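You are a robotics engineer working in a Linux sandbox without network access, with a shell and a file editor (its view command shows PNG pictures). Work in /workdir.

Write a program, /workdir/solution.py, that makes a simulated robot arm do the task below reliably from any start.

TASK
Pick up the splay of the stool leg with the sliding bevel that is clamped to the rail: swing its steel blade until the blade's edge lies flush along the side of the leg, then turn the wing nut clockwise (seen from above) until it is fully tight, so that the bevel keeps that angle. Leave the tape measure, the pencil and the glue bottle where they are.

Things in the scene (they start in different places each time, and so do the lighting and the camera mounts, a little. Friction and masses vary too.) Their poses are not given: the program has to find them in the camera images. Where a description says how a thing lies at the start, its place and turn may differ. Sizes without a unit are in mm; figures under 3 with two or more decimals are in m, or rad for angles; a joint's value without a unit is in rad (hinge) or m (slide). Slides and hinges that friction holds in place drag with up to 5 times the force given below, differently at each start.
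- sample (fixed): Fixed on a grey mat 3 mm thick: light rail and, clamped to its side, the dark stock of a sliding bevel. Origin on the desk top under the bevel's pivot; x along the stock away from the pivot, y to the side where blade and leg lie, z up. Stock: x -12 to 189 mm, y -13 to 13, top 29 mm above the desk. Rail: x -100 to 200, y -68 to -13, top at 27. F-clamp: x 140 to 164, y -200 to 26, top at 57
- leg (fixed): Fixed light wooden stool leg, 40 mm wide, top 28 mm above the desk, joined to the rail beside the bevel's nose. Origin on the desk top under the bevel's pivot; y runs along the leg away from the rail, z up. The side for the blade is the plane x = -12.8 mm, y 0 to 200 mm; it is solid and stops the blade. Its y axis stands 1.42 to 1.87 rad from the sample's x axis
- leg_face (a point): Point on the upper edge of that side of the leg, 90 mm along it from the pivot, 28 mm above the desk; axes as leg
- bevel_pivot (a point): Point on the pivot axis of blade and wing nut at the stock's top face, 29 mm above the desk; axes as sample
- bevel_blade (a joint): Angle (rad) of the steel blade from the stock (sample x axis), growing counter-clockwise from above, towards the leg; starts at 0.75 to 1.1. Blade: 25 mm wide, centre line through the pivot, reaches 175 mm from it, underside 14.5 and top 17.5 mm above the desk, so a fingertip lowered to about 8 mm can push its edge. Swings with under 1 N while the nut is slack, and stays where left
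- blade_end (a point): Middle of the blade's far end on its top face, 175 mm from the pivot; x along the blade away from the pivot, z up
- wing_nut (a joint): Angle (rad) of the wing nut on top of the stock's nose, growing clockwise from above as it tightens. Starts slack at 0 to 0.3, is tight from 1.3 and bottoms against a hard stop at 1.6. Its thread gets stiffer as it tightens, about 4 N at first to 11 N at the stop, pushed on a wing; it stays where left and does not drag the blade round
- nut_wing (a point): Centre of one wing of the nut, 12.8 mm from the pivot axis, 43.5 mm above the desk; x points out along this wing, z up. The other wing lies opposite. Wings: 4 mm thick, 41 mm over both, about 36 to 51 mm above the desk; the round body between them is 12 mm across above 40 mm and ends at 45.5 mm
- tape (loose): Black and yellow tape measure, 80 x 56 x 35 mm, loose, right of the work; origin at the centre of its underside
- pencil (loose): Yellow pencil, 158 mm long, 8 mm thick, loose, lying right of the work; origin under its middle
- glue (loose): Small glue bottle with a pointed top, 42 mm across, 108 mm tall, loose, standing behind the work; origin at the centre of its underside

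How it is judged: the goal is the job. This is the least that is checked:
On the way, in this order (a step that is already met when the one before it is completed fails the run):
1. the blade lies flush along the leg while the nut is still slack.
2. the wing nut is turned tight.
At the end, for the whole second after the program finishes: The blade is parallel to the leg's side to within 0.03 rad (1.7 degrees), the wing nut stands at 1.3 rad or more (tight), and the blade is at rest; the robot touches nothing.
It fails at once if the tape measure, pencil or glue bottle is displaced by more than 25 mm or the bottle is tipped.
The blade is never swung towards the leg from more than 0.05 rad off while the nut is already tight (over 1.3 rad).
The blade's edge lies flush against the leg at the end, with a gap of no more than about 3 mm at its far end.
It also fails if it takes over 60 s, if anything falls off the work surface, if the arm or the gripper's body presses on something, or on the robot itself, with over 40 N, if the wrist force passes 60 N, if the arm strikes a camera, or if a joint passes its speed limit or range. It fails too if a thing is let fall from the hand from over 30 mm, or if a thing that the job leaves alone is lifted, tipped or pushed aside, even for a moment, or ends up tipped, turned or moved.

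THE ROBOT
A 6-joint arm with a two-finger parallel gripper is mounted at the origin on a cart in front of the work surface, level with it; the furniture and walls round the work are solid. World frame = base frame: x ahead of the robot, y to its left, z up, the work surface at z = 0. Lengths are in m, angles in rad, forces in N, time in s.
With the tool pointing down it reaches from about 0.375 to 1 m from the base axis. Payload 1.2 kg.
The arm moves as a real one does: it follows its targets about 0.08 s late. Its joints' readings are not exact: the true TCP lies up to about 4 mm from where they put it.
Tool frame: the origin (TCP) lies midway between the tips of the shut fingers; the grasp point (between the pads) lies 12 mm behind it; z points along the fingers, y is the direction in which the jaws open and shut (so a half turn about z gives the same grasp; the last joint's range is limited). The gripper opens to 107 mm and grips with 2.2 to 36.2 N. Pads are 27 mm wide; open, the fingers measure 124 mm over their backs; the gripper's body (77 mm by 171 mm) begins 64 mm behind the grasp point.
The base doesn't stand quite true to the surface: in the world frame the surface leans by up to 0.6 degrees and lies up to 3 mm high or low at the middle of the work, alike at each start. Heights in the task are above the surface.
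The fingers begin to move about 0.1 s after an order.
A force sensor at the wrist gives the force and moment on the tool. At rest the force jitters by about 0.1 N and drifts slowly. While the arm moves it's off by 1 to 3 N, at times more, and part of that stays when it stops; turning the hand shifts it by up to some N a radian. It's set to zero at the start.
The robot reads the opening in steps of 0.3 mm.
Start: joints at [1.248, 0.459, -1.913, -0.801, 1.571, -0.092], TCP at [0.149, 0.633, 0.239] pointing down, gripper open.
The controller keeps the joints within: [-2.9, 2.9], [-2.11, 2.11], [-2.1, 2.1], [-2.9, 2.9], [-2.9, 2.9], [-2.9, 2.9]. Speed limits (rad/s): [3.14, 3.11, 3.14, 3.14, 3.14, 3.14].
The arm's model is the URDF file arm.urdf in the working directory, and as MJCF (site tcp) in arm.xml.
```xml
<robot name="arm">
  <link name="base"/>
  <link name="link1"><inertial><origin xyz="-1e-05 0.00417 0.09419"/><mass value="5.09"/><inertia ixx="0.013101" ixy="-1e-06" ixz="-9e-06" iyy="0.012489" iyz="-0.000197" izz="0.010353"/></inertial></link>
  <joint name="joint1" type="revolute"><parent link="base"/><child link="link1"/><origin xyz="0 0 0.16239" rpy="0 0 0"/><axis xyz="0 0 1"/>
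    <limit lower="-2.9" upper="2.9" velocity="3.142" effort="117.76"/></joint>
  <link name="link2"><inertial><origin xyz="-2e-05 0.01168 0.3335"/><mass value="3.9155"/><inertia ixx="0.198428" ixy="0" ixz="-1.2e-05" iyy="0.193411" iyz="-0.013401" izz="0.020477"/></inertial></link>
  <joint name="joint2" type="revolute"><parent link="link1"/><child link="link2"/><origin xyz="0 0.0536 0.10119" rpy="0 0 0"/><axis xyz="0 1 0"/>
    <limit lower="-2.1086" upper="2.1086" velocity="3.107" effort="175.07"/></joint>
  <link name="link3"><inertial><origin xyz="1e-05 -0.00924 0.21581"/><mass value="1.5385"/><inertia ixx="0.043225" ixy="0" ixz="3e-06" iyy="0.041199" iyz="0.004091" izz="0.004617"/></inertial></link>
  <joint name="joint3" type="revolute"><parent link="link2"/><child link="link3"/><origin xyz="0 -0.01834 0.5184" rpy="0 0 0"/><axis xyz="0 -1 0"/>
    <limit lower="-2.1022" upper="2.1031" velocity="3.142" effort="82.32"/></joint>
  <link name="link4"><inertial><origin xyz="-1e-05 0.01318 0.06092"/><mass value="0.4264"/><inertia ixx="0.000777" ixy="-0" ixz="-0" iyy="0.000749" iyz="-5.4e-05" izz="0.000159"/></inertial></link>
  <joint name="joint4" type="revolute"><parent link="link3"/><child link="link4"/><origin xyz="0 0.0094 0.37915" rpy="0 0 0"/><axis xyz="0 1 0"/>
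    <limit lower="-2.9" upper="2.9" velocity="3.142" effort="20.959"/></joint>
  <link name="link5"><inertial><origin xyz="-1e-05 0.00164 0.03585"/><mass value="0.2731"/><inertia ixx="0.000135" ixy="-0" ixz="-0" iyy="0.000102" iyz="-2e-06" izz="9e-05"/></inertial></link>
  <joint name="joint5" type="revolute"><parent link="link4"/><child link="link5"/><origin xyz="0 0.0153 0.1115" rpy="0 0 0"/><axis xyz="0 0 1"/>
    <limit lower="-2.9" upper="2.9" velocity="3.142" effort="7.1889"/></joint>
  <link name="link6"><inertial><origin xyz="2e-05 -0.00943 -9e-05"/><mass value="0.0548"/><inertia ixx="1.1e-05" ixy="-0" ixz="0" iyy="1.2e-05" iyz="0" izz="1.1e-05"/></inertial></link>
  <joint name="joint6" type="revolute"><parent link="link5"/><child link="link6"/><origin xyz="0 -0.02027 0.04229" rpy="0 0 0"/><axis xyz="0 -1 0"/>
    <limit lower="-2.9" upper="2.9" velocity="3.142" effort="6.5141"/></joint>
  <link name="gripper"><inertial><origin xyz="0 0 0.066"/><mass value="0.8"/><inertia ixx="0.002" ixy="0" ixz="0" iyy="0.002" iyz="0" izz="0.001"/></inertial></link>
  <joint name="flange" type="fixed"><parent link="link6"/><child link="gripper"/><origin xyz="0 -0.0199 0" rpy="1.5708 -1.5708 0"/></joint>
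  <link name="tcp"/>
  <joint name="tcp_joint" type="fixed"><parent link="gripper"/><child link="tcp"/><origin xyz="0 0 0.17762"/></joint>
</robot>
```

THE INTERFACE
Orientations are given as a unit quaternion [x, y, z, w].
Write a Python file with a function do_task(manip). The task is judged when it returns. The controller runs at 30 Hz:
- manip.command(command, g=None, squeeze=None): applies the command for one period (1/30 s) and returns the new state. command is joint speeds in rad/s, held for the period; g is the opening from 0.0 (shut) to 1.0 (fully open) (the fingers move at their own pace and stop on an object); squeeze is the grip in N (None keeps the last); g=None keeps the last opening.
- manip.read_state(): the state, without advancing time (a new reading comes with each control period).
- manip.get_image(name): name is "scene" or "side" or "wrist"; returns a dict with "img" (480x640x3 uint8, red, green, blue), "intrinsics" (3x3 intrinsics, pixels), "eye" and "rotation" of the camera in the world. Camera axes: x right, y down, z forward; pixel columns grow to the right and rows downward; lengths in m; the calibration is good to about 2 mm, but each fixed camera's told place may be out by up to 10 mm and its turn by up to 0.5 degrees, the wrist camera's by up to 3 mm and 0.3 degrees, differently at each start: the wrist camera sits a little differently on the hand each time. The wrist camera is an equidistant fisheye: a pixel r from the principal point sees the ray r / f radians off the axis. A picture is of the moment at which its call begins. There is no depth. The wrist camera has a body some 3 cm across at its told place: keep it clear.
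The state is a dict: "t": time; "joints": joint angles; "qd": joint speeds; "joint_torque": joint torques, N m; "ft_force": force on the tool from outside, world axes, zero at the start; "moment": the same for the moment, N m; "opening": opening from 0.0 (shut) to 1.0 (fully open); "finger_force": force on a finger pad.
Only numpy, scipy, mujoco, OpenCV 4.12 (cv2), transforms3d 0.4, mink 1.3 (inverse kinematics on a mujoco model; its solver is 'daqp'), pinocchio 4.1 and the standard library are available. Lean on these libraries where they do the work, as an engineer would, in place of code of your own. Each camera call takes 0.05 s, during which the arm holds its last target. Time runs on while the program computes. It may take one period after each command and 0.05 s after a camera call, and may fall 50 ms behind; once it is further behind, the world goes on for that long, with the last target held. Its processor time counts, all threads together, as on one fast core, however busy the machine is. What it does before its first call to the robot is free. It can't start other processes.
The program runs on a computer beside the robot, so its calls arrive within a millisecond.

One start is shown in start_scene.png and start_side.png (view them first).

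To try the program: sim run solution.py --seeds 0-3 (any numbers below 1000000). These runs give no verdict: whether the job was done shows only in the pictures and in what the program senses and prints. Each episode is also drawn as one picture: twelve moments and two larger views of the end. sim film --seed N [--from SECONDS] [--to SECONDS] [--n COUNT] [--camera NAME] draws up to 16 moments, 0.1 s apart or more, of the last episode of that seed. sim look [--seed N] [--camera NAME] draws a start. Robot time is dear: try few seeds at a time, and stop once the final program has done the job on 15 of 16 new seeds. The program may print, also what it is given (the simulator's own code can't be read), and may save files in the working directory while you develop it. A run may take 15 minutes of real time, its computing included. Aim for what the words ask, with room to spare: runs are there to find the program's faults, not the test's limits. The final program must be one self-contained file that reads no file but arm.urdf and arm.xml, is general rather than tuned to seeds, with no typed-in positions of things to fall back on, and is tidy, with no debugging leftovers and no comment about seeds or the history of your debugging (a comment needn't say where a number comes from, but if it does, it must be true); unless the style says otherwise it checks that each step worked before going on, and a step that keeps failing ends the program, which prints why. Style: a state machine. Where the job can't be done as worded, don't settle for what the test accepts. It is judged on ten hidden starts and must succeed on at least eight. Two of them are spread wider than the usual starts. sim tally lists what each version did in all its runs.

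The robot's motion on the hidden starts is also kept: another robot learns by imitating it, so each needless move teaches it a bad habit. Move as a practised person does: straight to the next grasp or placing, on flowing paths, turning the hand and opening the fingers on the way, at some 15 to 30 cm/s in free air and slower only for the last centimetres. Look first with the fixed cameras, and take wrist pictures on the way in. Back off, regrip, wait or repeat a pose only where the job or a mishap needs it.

View /workdir/start_scene.png

View /workdir/start_side.png

```bash
cd /workdir; ls -la; cat arm.xml; sim --help; sim run --help; sim look --help; sim film --help; nproc
```

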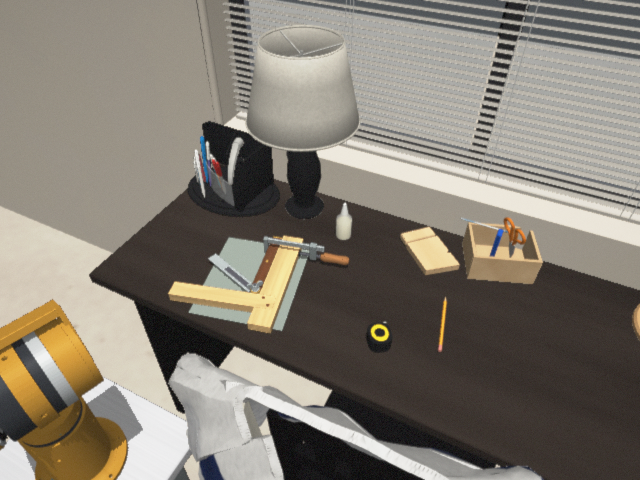

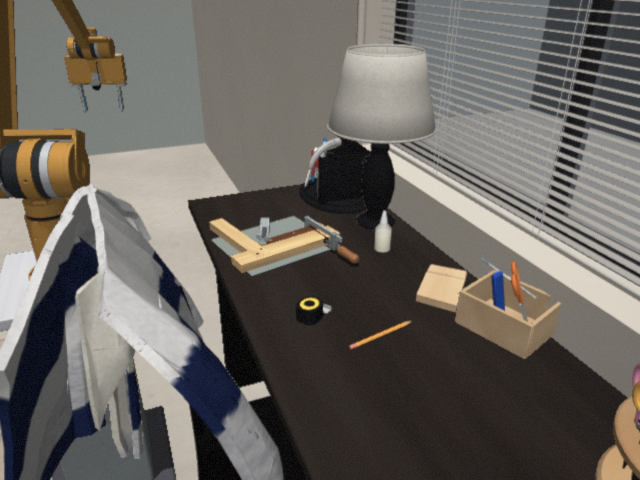

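```text
total 1012
drwxr-xr-x  3 agent agent   4096 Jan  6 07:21 .
drwxr-xr-x 23 root  root    4096 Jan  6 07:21 ..
-rw-r--r--  1 agent agent   3038 Jan  1  1970 arm.urdf
-rw-r--r--  1 agent agent   2074 Jan  1  1970 arm.xml
drwxr-xr-x  2 agent agent   4096 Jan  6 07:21 pics
-rw-r--r--  1 agent agent 506164 Jan  1  1970 start_scene.png
-rw-r--r--  1 agent agent 506837 Jan  1  1970 start_side.png
<mujoco model="arm">
  <compiler angle="radian" eulerseq="XYZ"/>
  <worldbody>
    <body name="link1" pos="0 0 0.16239" euler="0 0 0">
      <joint name="joint1" axis="0 0 1" range="-2.9 2.9" armature="2.62"/>
      <inertial pos="-1e-05 0.00417 0.09419" mass="5.09" fullinertia="0.013101 0.012489 0.010353 -1e-06 -9e-06 -0.000197"/>
      <body name="link2" pos="0 0.0536 0.10119" euler="0 0 0">
        <joint name="joint2" axis="0 1 0" range="-2.1086 2.1086" armature="6.61"/>
        <inertial pos="-2e-05 0.01168 0.3335" mass="3.9155" fullinertia="0.198428 0.193411 0.020477 0 -1.2e-05 -0.013401"/>
        <body name="link3" pos="0 -0.01834 0.5184" euler="0 0 0">
          <joint name="joint3" axis="0 -1 0" range="-2.1022 2.1031" armature="0.94"/>
          <inertial pos="1e-05 -0.00924 0.21581" mass="1.5385" fullinertia="0.043225 0.041199 0.004617 0 3e-06 0.004091"/>
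          <body name="link4" pos="0 0.0094 0.37915" euler="0 0 0">
            <joint name="joint4" axis="0 1 0" range="-2.9 2.9" armature="0.122"/>
            <inertial pos="-1e-05 0.01318 0.06092" mass="0.4264" fullinertia="0.000777 0.000749 0.000159 -0 -0 -5.4e-05"/>
            <body name="link5" pos="0 0.0153 0.1115" euler="0 0 0">
              <joint name="joint5" axis="0 0 1" range="-2.9 2.9" armature="0.0224"/>
              <inertial pos="-1e-05 0.00164 0.03585" mass="0.2731" fullinertia="0.000135 0.000102 9e-05 -0 -0 -2e-06"/>
              <body name="link6" pos="0 -0.02027 0.04229" euler="0 0 0">
                <joint name="joint6" axis="0 -1 0" range="-2.9 2.9" armature="0.013"/>
                <inertial pos="2e-05 -0.00943 -9e-05" mass="0.0548" fullinertia="1.1e-05 1.2e-05 1.1e-05 -0 0 0"/>
                <body name="gripper" pos="0 -0.0199 0" euler="1.5708 -1.5708 0">
                  <inertial pos="0 0 0.066" mass="0.8" diaginertia="0.002 0.002 0.001"/>
                  <site name="tcp" pos="0 0 0.17762"/>
                </body>
              </body>
            </body>
          </body>
        </body>
      </body>
    </body>
  </worldbody>
</mujoco>usage: sim [-h] {run,look,film,tally} ...

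positional arguments:
  {run,look,film,tally}

options:
  -h, --help            show this help message and exit
usage: sim run [-h] [--seeds SEEDS] [--film] program

positional arguments:
  program

options:
  -h, --help     show this help message and exit
  --seeds SEEDS
  --film
usage: sim look [-h] [--seed SEED] [--camera CAMERA]

options:
  -h, --help       show this help message and exit
  --seed SEED
  --camera CAMERA
usage: sim film [-h] [--seed SEED] [--from START] [--to STOP] [--n N]
                [--camera CAMERA]

options:
  -h, --help       show this help message and exit
  --seed SEED
  --from START
  --to STOP
  --n N
  --camera CAMERA
4
```

```bash
cd /workdir; mkdir -p data; cat > grab.py <<'E'
import numpy as np, pickle, time, os
def do_task(manip):
    d={n:manip.get_image(n) for n in ("scene","side","wrist")}
    d['state']=manip.read_state()
    k=len([f for f in os.listdir('data') if f.startswith('g')])
    pickle.dump(d,open('data/g%d_%d.pkl'%(k,os.getpid()),'wb'))
    for n in ("scene","side","wrist"):
        print(n,{k:np.round(v,4).tolist() for k,v in d[n].items() if k!='img'})
    print(d['state'])
E
time sim run grab.py --seeds 0; sim look --seed 1;  ls -la data pics
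```

```text
seed 0: ran (1.45 s)
  peaks (forces smoothed over 0.04 s; joint_speed as a share of its limit): {'wrist_N': 0.02, 'joint_speed': 0.0}
  printed:
    scene {'intrinsics': [[487.4352, 0.0, 310.5093], [0.0, 487.4352, 246.335], [0.0, 0.0, 1.0]], 'eye': [-0.1527, -0.5478, 0.872], 'rotation': [0.7743, -0.5, 0.1992, -0.3329]}
    side {'intrinsics': [[524.5323, 0.0, 315.6889], [0.0, 524.5323, 236.1873], [0.0, 0.0, 1.0]], 'eye': [0.1626, -1.2424, 0.6642], 'rotation': [0.8371, -0.1784, 0.0943, -0.5084]}
    wrist {'intrinsics': [[371.6483, 0.0, 319.3197], [0.0, 371.6483, 243.8645], [0.0, 0.0, 1.0]], 'eye': [0.1455, 0.7171, 0.3967], 'rotation': [0.9822, -0.1136, -0.0168, 0.1489]}
    {'t': 0.15, 'joints': array([ 1.24759457,  0.4591316 , -1.91328577, -0.80005782,  1.57080424,
           -0.09239604]), 'qd': array([-5.65906573e-04, -1.74144438e-05,  1.43429962e-03,  1.52319683e-03,
           -1.10334327e-03,  1.09235939e-03]), 'joint_torque': array([ 9.79462535e-03, -2.08580732e+01,  8.21168366e+00, -1.95611552e+00,
            2.68419828e-03, -8.36375560e-03]), 'ft_force': array([-0.02585687,  0.07650488, -0.05970577]), 'moment': array([ 0.00066052, -0.00539251,  0.00234058]), 'finger_force': 0.0, 'opening': 1.0011052828774825}
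1 run
picture: /workdir/pics/look_1.png
data:
total 2712
drwxr-xr-x 2 agent agent    4096 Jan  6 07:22 .
drwxr-xr-x 4 agent agent    4096 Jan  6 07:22 ..
-rw-r--r-- 1 agent agent 2766308 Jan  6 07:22 g0_914.pkl

pics:
total 496
drwxr-xr-x 2 agent agent   4096 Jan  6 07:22 .
drwxr-xr-x 4 agent agent   4096 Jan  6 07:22 ..
-rw-r--r-- 1 agent agent 496419 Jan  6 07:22 look_1.png

real	0m6.517s
user	0m0.023s
sys	0m0.015s
```

```bash
cd /workdir; cat > grab.py <<'E'
import numpy as np, pickle, time, os
def do_task(manip):
    d={n:manip.get_image(n) for n in ("scene","side","wrist")}
    d['state']=manip.read_state()
    key='%.4f'%d['scene']['eye'][0]
    pickle.dump(d,open('data/g_%s.pkl'%key,'wb'))
    print(key, np.round(d['scene']['eye'],3), np.round(d['side']['eye'],3), np.round(d['wrist']['eye'],4), np.round(d['wrist']['rotation'],4))
E
rm data/*; sim run grab.py --seeds 0-11 | grep -v -e peaks -e printed | tee grab.log
python -c "
import re,os
t=open('grab.log').read()
for s,k in re.findall(r'seed (\d+):.*\n\s+(\S+)',t): os.rename('data/g_%s.pkl'%k,'data/s%s.pkl'%s)
"; ls data pics
```

```text
seed 0: ran (1.45 s)
    -0.1527 [-0.153 -0.548  0.872] [ 0.163 -1.242  0.664] [0.1455 0.7171 0.3967] [ 0.9822 -0.1136 -0.0168  0.1489]
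seed 1: ran (1.45 s)
    -0.1348 [-0.135 -0.528  0.871] [ 0.18  -1.238  0.688] [0.1456 0.7171 0.3967] [ 0.9822 -0.1136 -0.0168  0.1489]
seed 2: ran (1.45 s)
    -0.1586 [-0.159 -0.545  0.877] [ 0.186 -1.24   0.684] [0.1456 0.7171 0.3967] [ 0.9822 -0.1136 -0.0168  0.1489]
seed 3: ran (1.45 s)
    -0.1478 [-0.148 -0.532  0.881] [ 0.162 -1.241  0.681] [0.1455 0.7171 0.3967] [ 0.9822 -0.1136 -0.0168  0.1489]
seed 4: ran (1.45 s)
    -0.1417 [-0.142 -0.523  0.896] [ 0.169 -1.238  0.689] [0.1455 0.7171 0.3967] [ 0.9822 -0.1136 -0.0168  0.1489]
seed 5: ran (1.45 s)
    -0.1439 [-0.144 -0.518  0.871] [ 0.189 -1.248  0.676] [0.1456 0.7171 0.3967] [ 0.9822 -0.1136 -0.0168  0.1489]
seed 6: ran (1.45 s)
    -0.1340 [-0.134 -0.516  0.897] [ 0.164 -1.244  0.692] [0.1455 0.7171 0.3967] [ 0.9822 -0.1136 -0.0168  0.1489]
seed 7: ran (1.45 s)
    -0.1677 [-0.168 -0.538  0.866] [ 0.163 -1.259  0.661] [0.1456 0.7171 0.3967] [ 0.9822 -0.1136 -0.0168  0.1489]
seed 8: ran (1.45 s)
    -0.1652 [-0.165 -0.526  0.889] [ 0.19  -1.236  0.684] [0.1456 0.7171 0.3967] [ 0.9822 -0.1136 -0.0168  0.1489]
seed 9: ran (1.45 s)
    -0.1586 [-0.159 -0.513  0.87 ] [ 0.181 -1.261  0.67 ] [0.1456 0.7171 0.3967] [ 0.9822 -0.1136 -0.0168  0.1489]
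seed 10: ran (1.45 s)
    -0.1659 [-0.166 -0.523  0.87 ] [ 0.177 -1.219  0.667] [0.1455 0.7171 0.3967] [ 0.9822 -0.1136 -0.0168  0.1489]
seed 11: ran (1.45 s)
    -0.1661 [-0.166 -0.523  0.89 ] [ 0.169 -1.245  0.674] [0.1456 0.7171 0.3967] [ 0.9822 -0.1136 -0.0168  0.1489]
12 run
data:
g_-0.1659.pkl
g_-0.1661.pkl
s0.pkl
s1.pkl
s2.pkl
s3.pkl
s4.pkl
s5.pkl
s6.pkl
s7.pkl
s8.pkl

pics:
look_1.png
Traceback (most recent call last):
  File "<string>", line 4, in <module>
    for s,k in re.findall(r'seed (\d+):.*\n\s+(\S+)',t): os.rename('data/g_%s.pkl'%k,'data/s%s.pkl'%s)
                                                         ~~~~~~~~~^^^^^^^^^^^^^^^^^^^^^^^^^^^^^^^^^^^^
FileNotFoundError: [Errno 2] No such file or directory: 'data/g_-0.1586.pkl' -> 'data/s9.pkl'
```

```bash
cd /workdir; mv data/s2.pkl data/s9.pkl; mv data/g_-0.1659.pkl data/s10.pkl; mv data/g_-0.1661.pkl data/s11.pkl
cat > view.py <<'E'
import pickle,glob,cv2,numpy as np
from scipy.spatial.transform import Rotation as R
def top(c,z,x0=0.3,x1=0.85,y0=-0.2,y1=0.45,res=0.00125):
    xs=np.arange(x1,x0,-res);ys=np.arange(y1,y0,-res)
    X,Y=np.meshgrid(xs,ys,indexing='ij')
    P=np.stack([X,Y,X*0+z],-1)-c['eye']
    p=P@R.from_quat(c['rotation']).as_matrix()
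    K=c['intrinsics']
    u=p[...,0]/p[...,2]*K[0][0]+K[0][2];v=p[...,1]/p[...,2]*K[1][1]+K[1][2]
    return cv2.remap(c['img'],u.astype('f4'),v.astype('f4'),cv2.INTER_CUBIC)
if __name__=='__main__':
    ims=[];ims2=[]
    for s in [0,1,3,4,5,6,7,8,9,10,11]:
        d=pickle.load(open('data/s%d.pkl'%s,'rb'))
        ims.append(top(d['scene'],0.028))
        ims2.append(d['scene']['img'][180:380,130:400])
    ims.append(top(d['side'],0.028)); ims2.append(d['side']['img'][150:350,160:430])
    cv2.imwrite('pics/a.png',np.vstack([np.hstack(ims[i:i+4]) for i in (0,4,8)])[...,::-1])
    cv2.imwrite('pics/b.png',cv2.resize(np.vstack([np.hstack(ims2[i:i+3]) for i in (0,3,6,9)])[...,::-1],None,fx=2,fy=2,interpolation=cv2.INTER_CUBIC))
    cv2.imwrite('pics/c.png',d['wrist']['img'][...,::-1])
E
python view.py
```

View /workdir/pics/a.png

View /workdir/pics/b.png

View /workdir/pics/c.png

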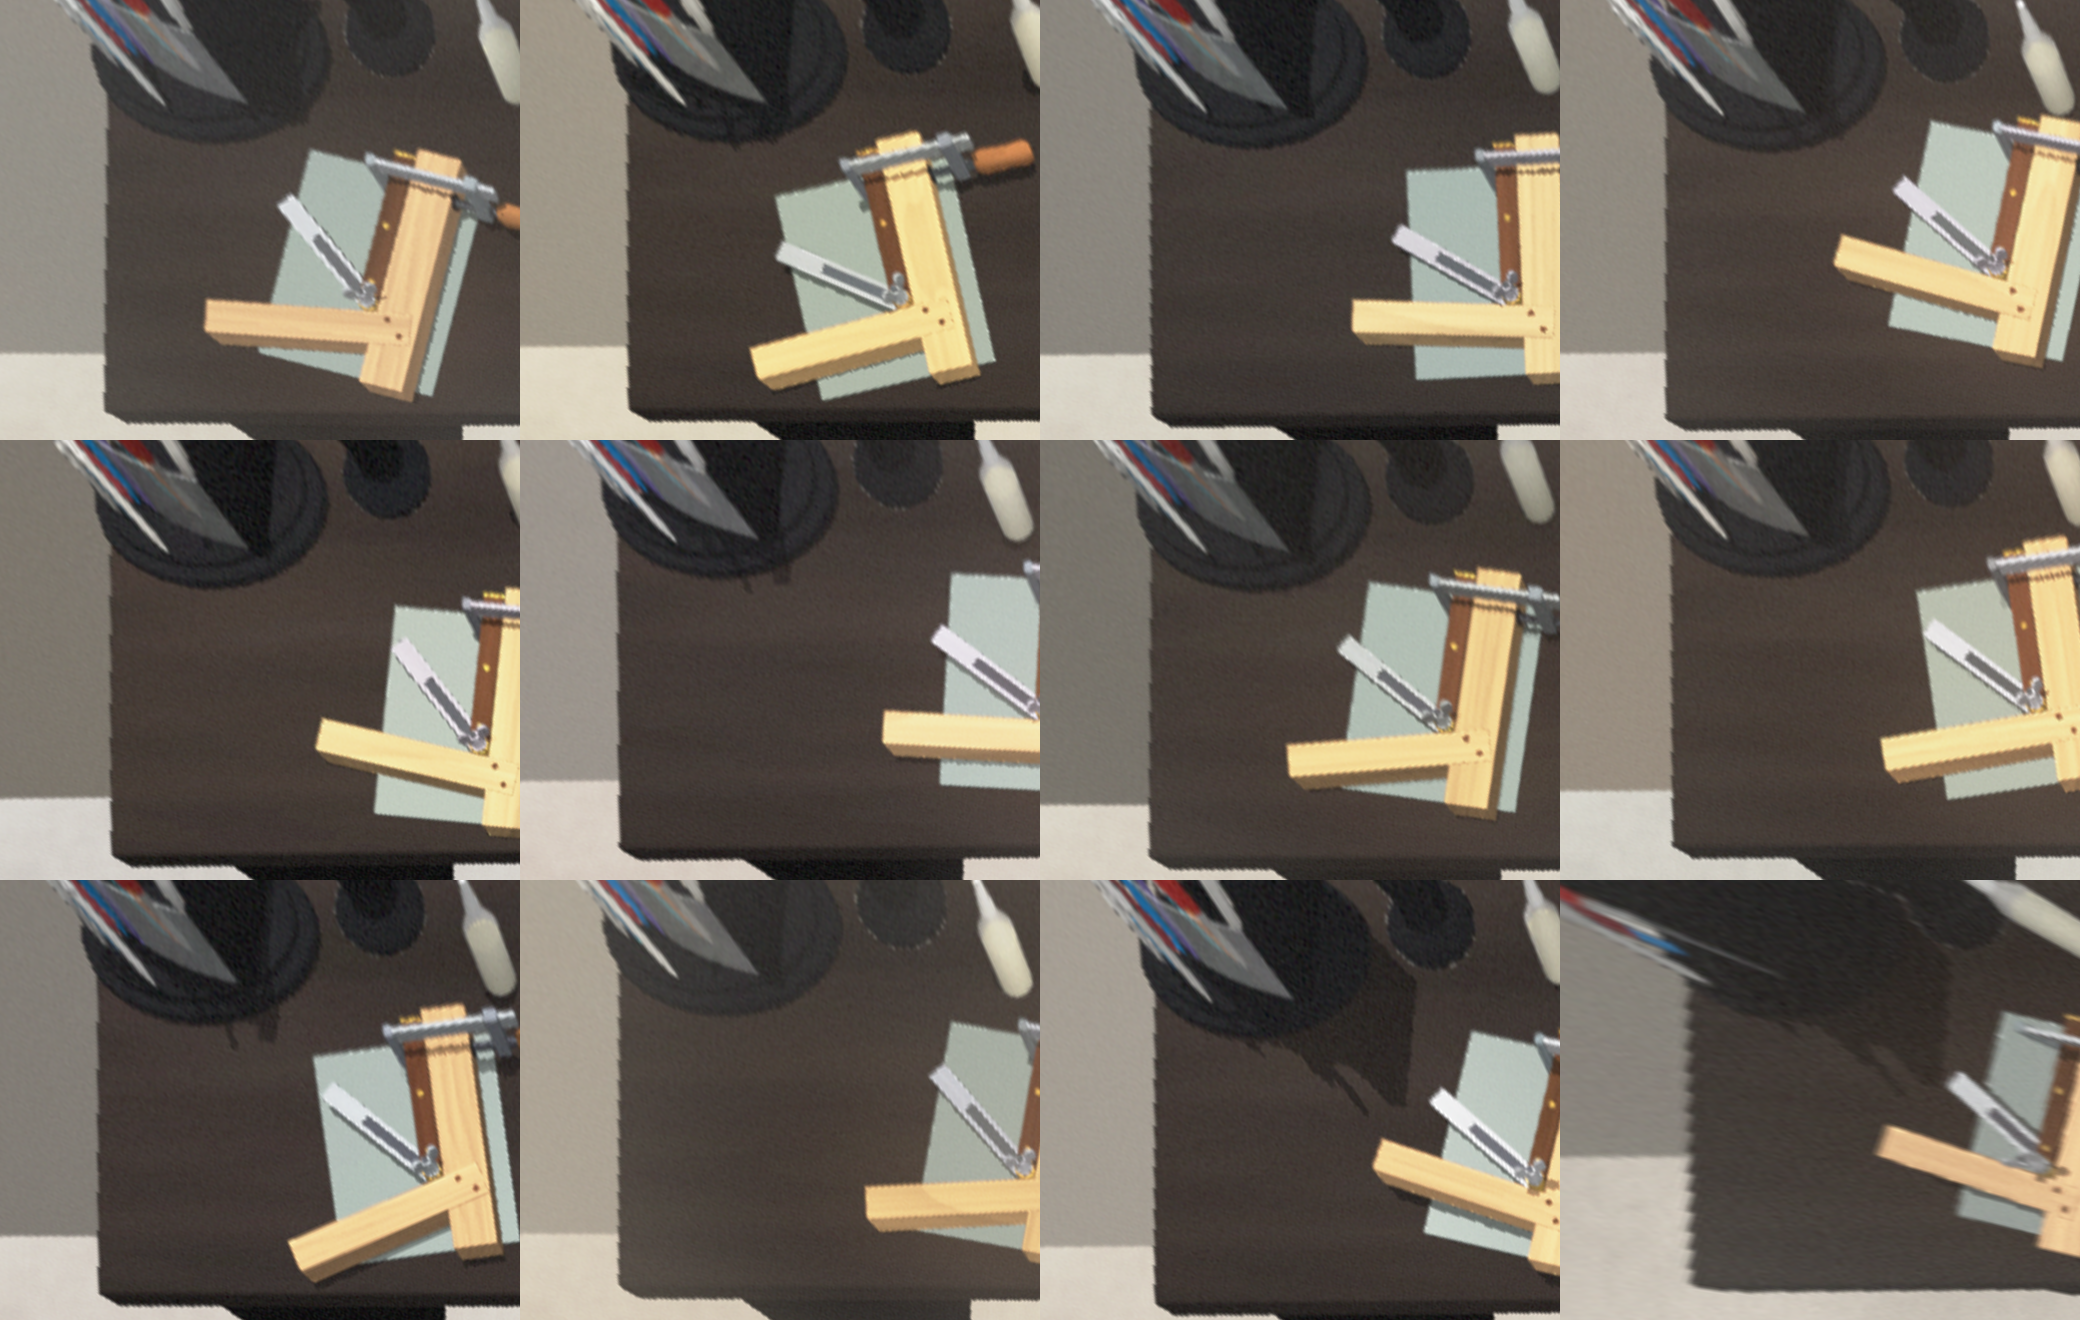

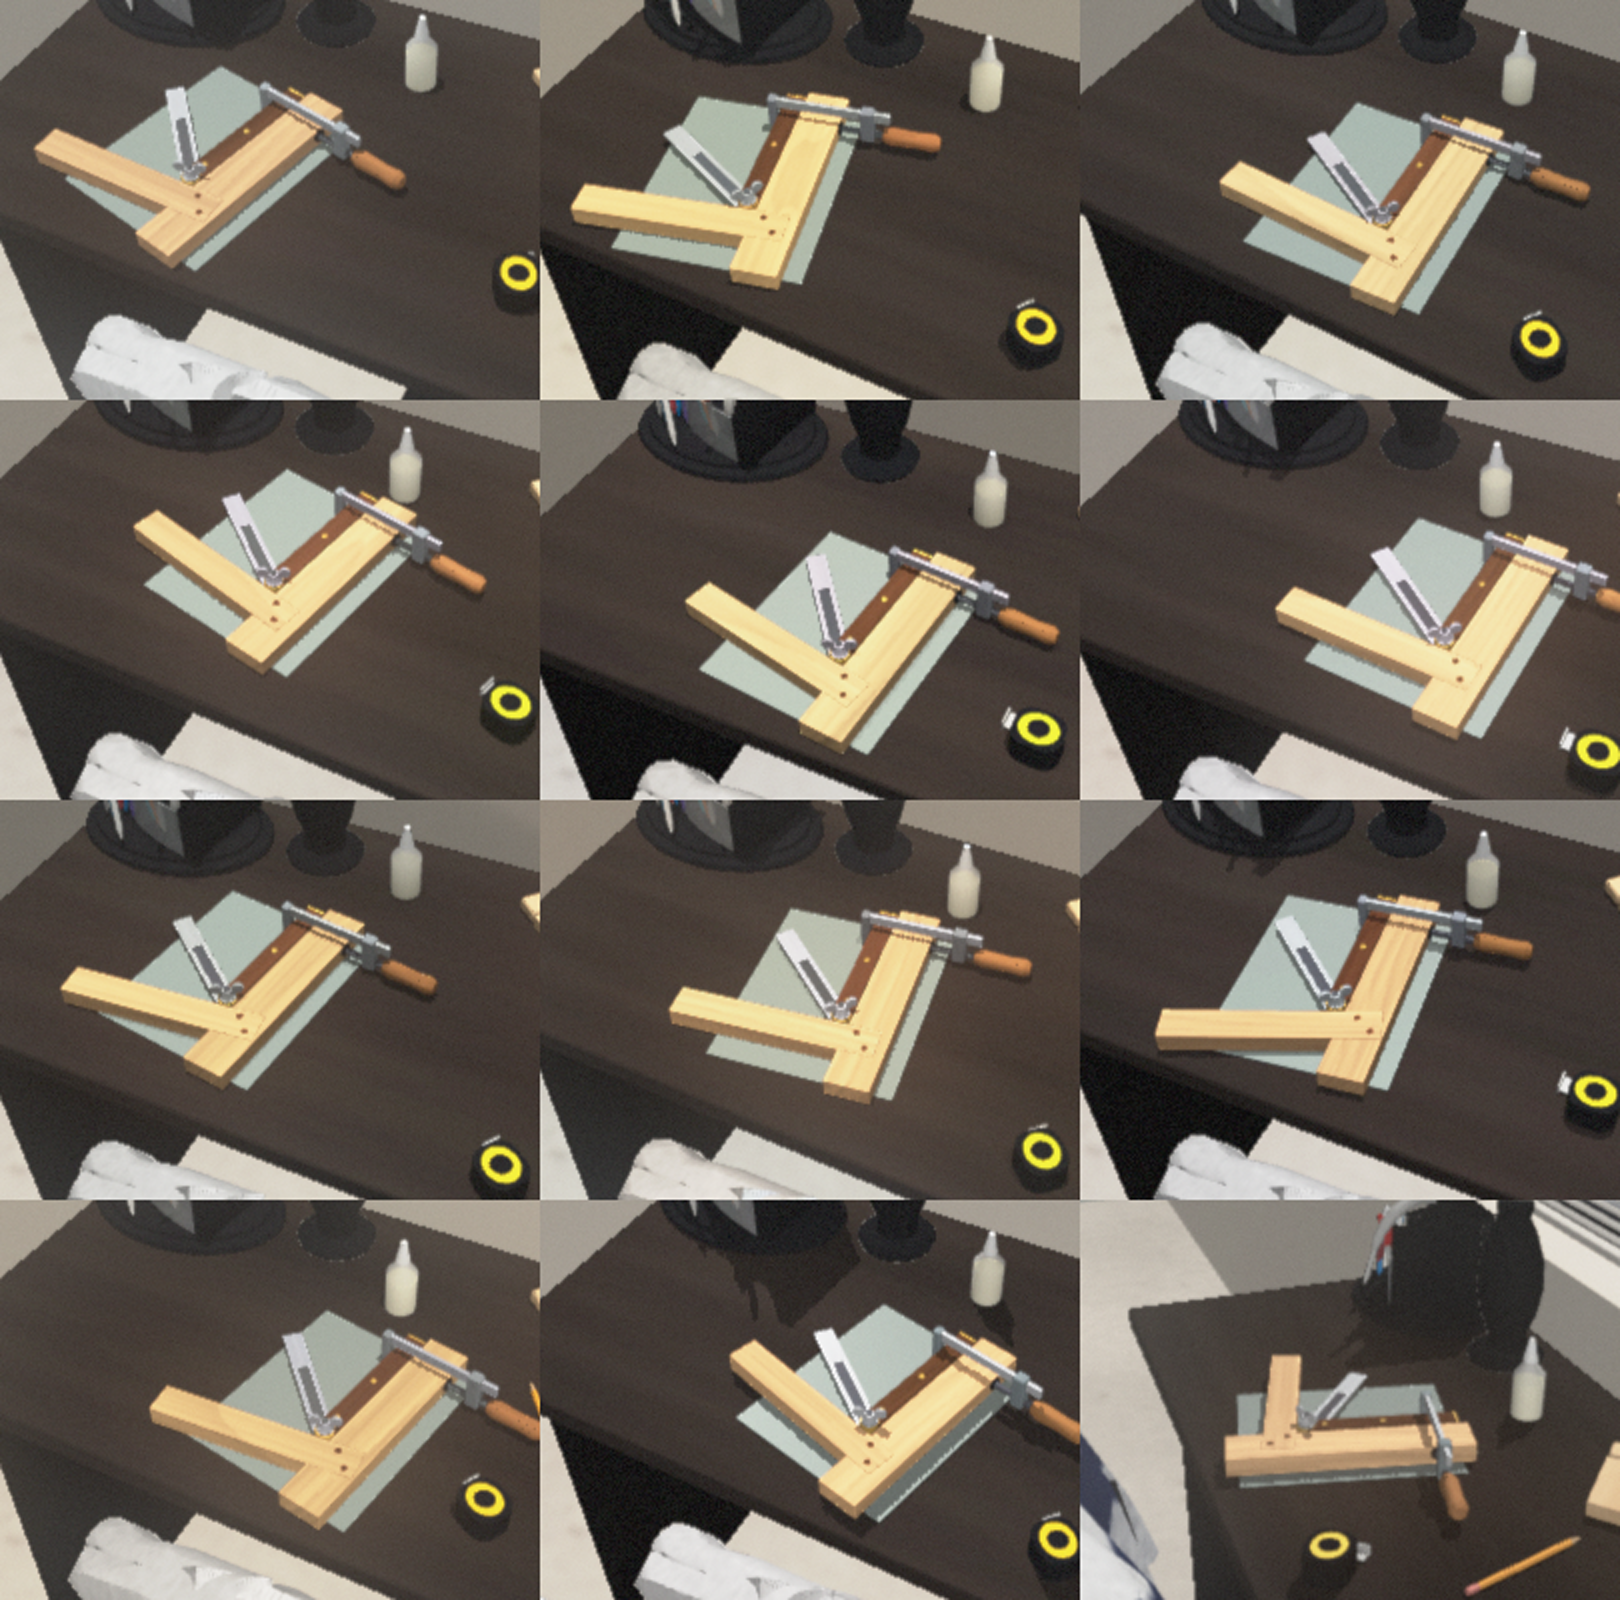

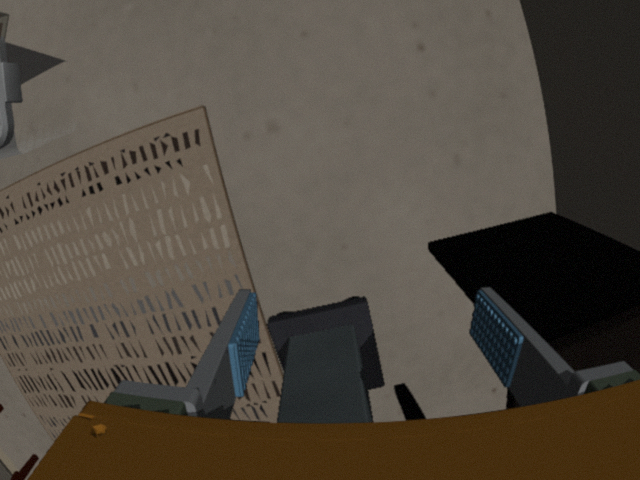

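```bash
cd /workdir; cat > geo.py <<'E'
import pickle,cv2,numpy as np,mujoco
from scipy.spatial.transform import Rotation as R
np.set_printoptions(precision=4,suppress=True)
d=pickle.load(open('data/s0.pkl','rb'))
print(np.abs(cv2.imread('start_scene.png')[...,::-1].astype(int)-d['scene']['img']).mean())
cv2.imwrite('pics/a.png',cv2.resize(np.hstack([d['scene']['img'],d['side']['img']])[...,::-1],None,fx=1.5,fy=1.5))
m=mujoco.MjModel.from_xml_path('arm.xml');D=mujoco.MjData(m);D.qpos[:]=d['state']['joints'];mujoco.mj_kinematics(m,D)
Rt=D.site_xmat[0].reshape(3,3);p=D.site_xpos[0];print(p,Rt)
w=d['wrist'];print(Rt.T@(w['eye']-p),Rt.T@R.from_quat(w['rotation']).as_matrix())
def ray(c,uv):
    r=np.linalg.solve(c['intrinsics'],[*uv,1]);r=R.from_quat(c['rotation']).apply(r);return np.array(c['eye']),r/np.linalg.norm(r)
def tri(a,b):
    A=0;B=0
    for c,uv in((d['scene'],a),(d['side'],b)):
        e,r=ray(c,uv);M=np.eye(3)-np.outer(r,r);A=A+M;B=B+M@e
    return np.linalg.solve(A,B)
print('shade top',tri((301,41),(387,50)),'shade bottom',tri((303,122),(382,128)),'base',tri((305,205),(374,218)),'chair',tri((190,355),(88,188)))
ims=[]
for s in [0,1,3,4,5,6]:
    w=pickle.load(open('data/s%d.pkl'%s,'rb'))['wrist'];print(w['intrinsics'][0],w['intrinsics'][1])
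    ims.append(cv2.resize(w['img'][270:430,170:590],None,fx=2.4,fy=2.4,interpolation=cv2.INTER_CUBIC))
cv2.imwrite('pics/b.png',np.clip(1.6*np.vstack([np.hstack(ims[i:i+2]) for i in (0,2,4)]),0,255)[...,::-1])
E
python geo.py
```

View /workdir/pics/b.png

```text
33.40896050347222
[0.1486 0.6325 0.2378] [[ 0.2288  0.9735 -0.0005]
 [ 0.9735 -0.2288 -0.0015]
 [-0.0016 -0.0002 -1.    ]]
[ 0.0814 -0.0224 -0.1589] [[ 0.0006 -0.9556 -0.2947]
 [ 1.      0.0003  0.0011]
 [-0.001  -0.2947  0.9556]]
shade top [ 0.8538 -0.0508  0.4477] shade bottom [ 0.8433 -0.0537  0.2509] base [ 0.8247 -0.0581 -0.0063] chair [ 0.1195 -0.2199  0.2905]
[371.6483   0.     319.3197] [  0.     371.6483 243.8645]
[371.6483   0.     319.3197] [  0.     371.6483 243.8645]
[371.6483   0.     319.3197] [  0.     371.6483 243.8645]
[371.6483   0.     319.3197] [  0.     371.6483 243.8645]
[371.6483   0.     319.3197] [  0.     371.6483 243.8645]
[371.6483   0.     319.3197] [  0.     371.6483 243.8645]
[ WARN:0@0.575] global loadsave.cpp:1063 imwrite_ Unsupported depth image for selected encoder is fallbacked to CV_8U.
```

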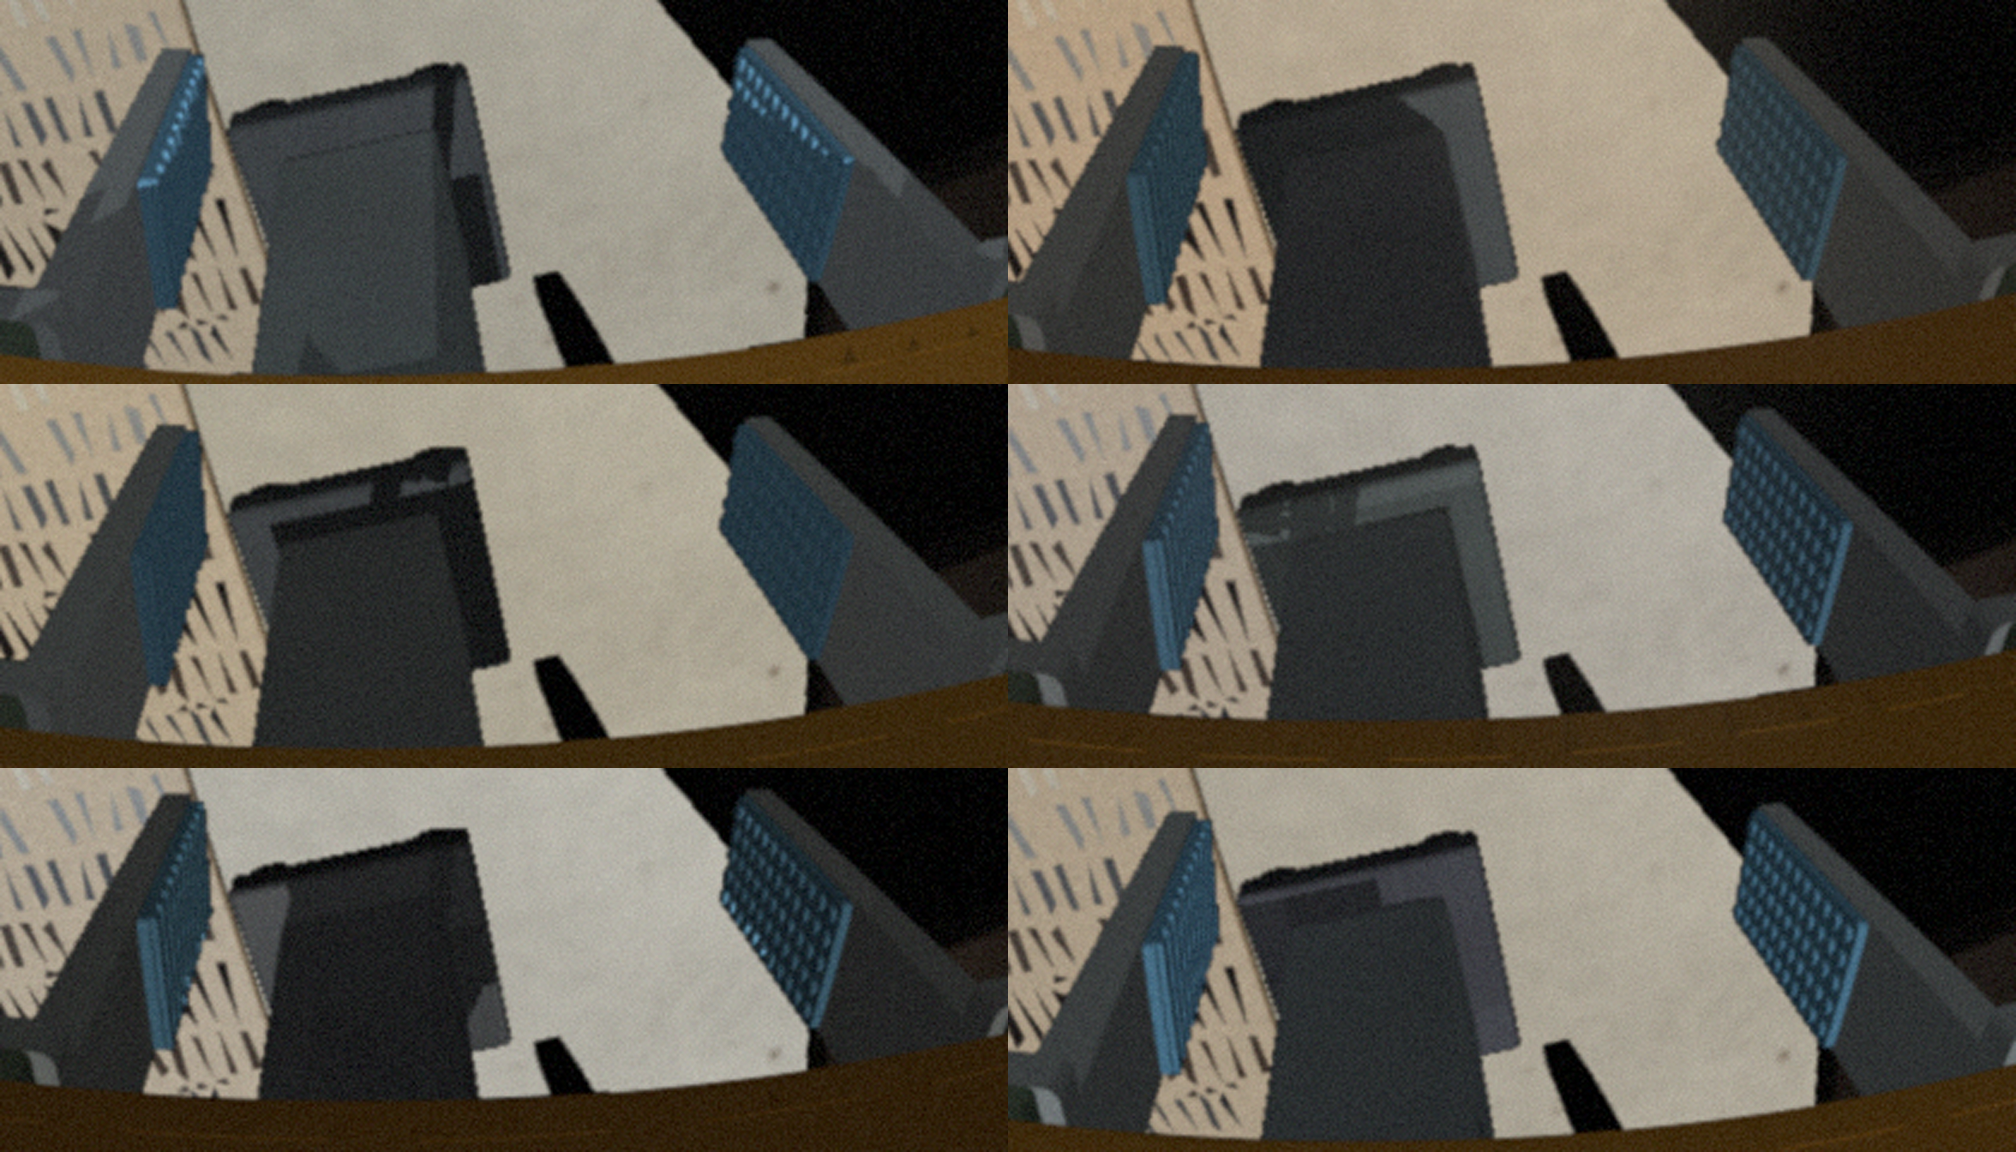

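```bash
cd /workdir; cat > coarse.py <<'E'
import numpy as np, cv2
from scipy.spatial.transform import Rotation
def rz(a): 
    c,s=np.cos(a),np.sin(a); return np.array([[c,-s,0],[s,c,0],[0,0,1.]])
def project(c,P,fish=False):
    p=(P-c['eye'])@Rotation.from_quat(c['rotation']).as_matrix();K=np.array(c['intrinsics'])
    if fish:
        r=np.hypot(p[...,0],p[...,1])+1e-12; k=np.arctan2(r,p[...,2])/r
    else: k=1/p[...,2]
    return p[...,:2]*k[...,None]*K[0,0]+K[:2,2]
def coarse(c):
    res=0.005
    xs=np.arange(0.1,1.05,res);ys=np.arange(-0.7,0.5,res)
    X,Y=np.meshgrid(xs,ys)
    uv=project(c,np.stack([X,Y,X*0+0.02],-1)).astype('f4')
    im=cv2.remap(c['img'],uv,None,cv2.INTER_LINEAR).astype('f4')
    r,g,b=cv2.split(im)
    wood=((r-b>0.2*r+10)&(g>0.66*r)&(r>110)&(b>0.3*r)).astype('f4')
    n=50;g=np.arange(-n,n+1)*res;U,V=np.meshgrid(g,g)
    def resp(a,x0,x1,y0,y1):
        x=U*np.cos(a)+V*np.sin(a);y=-U*np.sin(a)+V*np.cos(a)
        d=np.maximum(np.maximum(x0-x,x-x1),np.maximum(y0-y,y-y1))
        t=np.where(d<0,1,np.where((d>0.008)&(d<0.025),-0.7,0)).astype('f4')
        return cv2.matchTemplate(wood,t,cv2.TM_CCORR)
    A=np.arange(-1,1.01,0.06)
    L=np.arange(0.38,2.95,0.06)
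    rails=[resp(a,-.1,.2,-.068,-.013) for a in A]
    legs=[resp(a,0,.2,.0128,.0528) for a in L]
    best=(-1,)
    for i,a in enumerate(A):
        for j,l in enumerate(L):
            if 1.36<l-a<1.93:
                _,v,_,loc=cv2.minMaxLoc(rails[i]+legs[j])
                if v>best[0]: best=(v,xs[loc[0]+n],ys[loc[1]+n],a,l)
    return best,wood
if __name__=='__main__':
    import pickle,time
    W=[]
    for s in [0,1,3,4,5,6,7,8,9,10,11]:
        d=pickle.load(open('data/s%d.pkl'%s,'rb'));t=time.process_time();b,w=coarse(d['scene']);print(s,np.round(b,3),time.process_time()-t);W.append(w)
    cv2.imwrite('pics/a.png',(np.hstack(W)*255).astype('u1'))
E
python coarse.py
{ sed '/^if __name__/,$d' coarse.py; cat <<'E'
import mujoco, mink, pickle
def do_task(manip):
    m=mujoco.MjModel.from_xml_path('arm.xml');cfg=mink.Configuration(m)
    task=mink.FrameTask('tcp','site',1.0,1.0,lm_damping=0)
    sc=manip.get_image('scene');out=dict(scene=sc,side=manip.get_image('side'),w=[(manip.get_image('wrist'),manip.read_state())],log=[])
    (v,x,y,a,l),_=coarse(sc)
    cfg.update(manip.read_state()['joints'])
    T=cfg.get_transform_frame_to_world('tcp','site');cur=np.r_[T.translation(),np.arctan2(*T.rotation().as_matrix()[1::-1,0])]
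    def go(goal,dur,g,shots=()):
        nonlocal cur
        N=int(dur*30)
        for i in range(1,N+1):
            u=i/N;u=u**3*(10-15*u+6*u*u);p=cur+(goal-cur)*u
            task.set_target(mink.SE3.from_rotation_and_translation(mink.SO3.from_matrix(rz(p[3])@np.diag([1,-1,-1.])),p[:3]))
            v=mink.solve_ik(cfg,[task],1/30,'daqp',damping=1e-6);cfg.integrate_inplace(v,1/30)
            s=manip.command(v,g=g);out['log'].append((cfg.q.copy(),s))
            if i in shots: out['w'].append((manip.get_image('wrist'),s))
        cur=goal
        for i in range(8): s=manip.command(np.zeros(6),g=g);out['log'].append((cfg.q.copy(),s))
        out['w'].append((manip.get_image('wrist'),s))
    P=np.array([x,y,0])
    go(np.r_[P+rz(a+.5)@[.11,0,.1],a+.9],4,0.0,(75,90))
    go(np.r_[P+rz(l-.2)@[.08,0,.09],l],1.2,0.3)
    go(np.r_[P+[0,0,.09],l],1.2,0.3)
    go(np.r_[P+[0,0,.068],l-.8],1.2,0.3)
    go(np.r_[P+[0,0,.068],l-1.6],1.2,0.3)
    out['c']=(x,y,a,l)
    pickle.dump(out,open('data/e_%.5f.pkl'%sc['eye'][1],'wb'));print(sc['eye'][1],x,y,a,l)
E
} > explore.py; sim run explore.py --seeds 0-2; ls data pics
```

```text
0 [ 7.676e+02  4.750e-01 -1.000e-02 -2.200e-01  1.520e+00] 0.0857593459999999
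1 [ 7.757e+02  4.750e-01 -2.500e-02  2.600e-01  1.820e+00] 0.08547870000000013
3 [ 8.154e+02  4.800e-01 -1.350e-01  8.000e-02  1.520e+00] 0.08296487600000013
4 [ 8.031e+02  5.150e-01 -9.500e-02 -2.200e-01  1.280e+00] 0.07911601999999984
5 [ 8.465e+02  4.750e-01 -1.450e-01 -1.000e-01  1.340e+00] 0.08133116799999995
6 [ 7.806e+02  5.150e-01 -2.050e-01 -4.000e-02  1.520e+00] 0.0815792259999999
7 [ 7.746e+02  4.950e-01 -5.000e-02 -1.000e-01  1.640e+00] 0.07844811099999993
8 [ 7.995e+02  5.200e-01 -1.450e-01  1.400e-01  1.700e+00] 0.08085078199999995
9 [ 8.059e+02  4.850e-01 -9.000e-02  1.400e-01  1.940e+00] 0.09477490799999999
10 [ 7.711e+02  4.900e-01 -1.800e-01 -1.600e-01  1.640e+00] 0.07601652700000017
11 [ 8.011e+02  4.750e-01 -1.650e-01 -2.200e-01  1.220e+00] 0.08820605700000006
seed 0: stopped at 7.97 s: the arm or the gripper's body pressed on something with over 40 N (gripper body/arm wrist3 on lamp_1_c4) (7.97 s)
  peaks (forces smoothed over 0.04 s; joint_speed as a share of its limit): {'wrist_N': 38.75, 'joint_speed': 0.36}
seed 1: stopped at 6.88 s: the arm or the gripper's body pressed on something with over 40 N (gripper body/arm wrist3 on lamp_1_c16) (6.88 s)
  peaks (forces smoothed over 0.04 s; joint_speed as a share of its limit): {'wrist_N': 39.01, 'joint_speed': 0.31}
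seed 2: ran (11.98 s, 0.05 s of it while the program computed)
  peaks (forces smoothed over 0.04 s; joint_speed as a share of its limit): {'wrist_N': 3.32, 'joint_speed': 0.39}
  printed:
    -0.5448831140475395 0.4900000000000003 -0.02999999999999936 -0.15999999999999925 1.22
seed 0 drawn, picture: /workdir/pics/film_16_0.png
seed 1 drawn, picture: /workdir/pics/film_16_1.png
seed 2 drawn, picture: /workdir/pics/film_16_2.png
3 run
data:
e_-0.54488.pkl
s0.pkl
s1.pkl
s10.pkl
s11.pkl
s3.pkl
s4.pkl
s5.pkl
s6.pkl
s7.pkl
s8.pkl
s9.pkl

pics:
a.png
b.png
c.png
film_16_0.png
film_16_1.png
film_16_2.png
look_1.png
```

View /workdir/pics/film_16_0.png

View /workdir/pics/film_16_2.png

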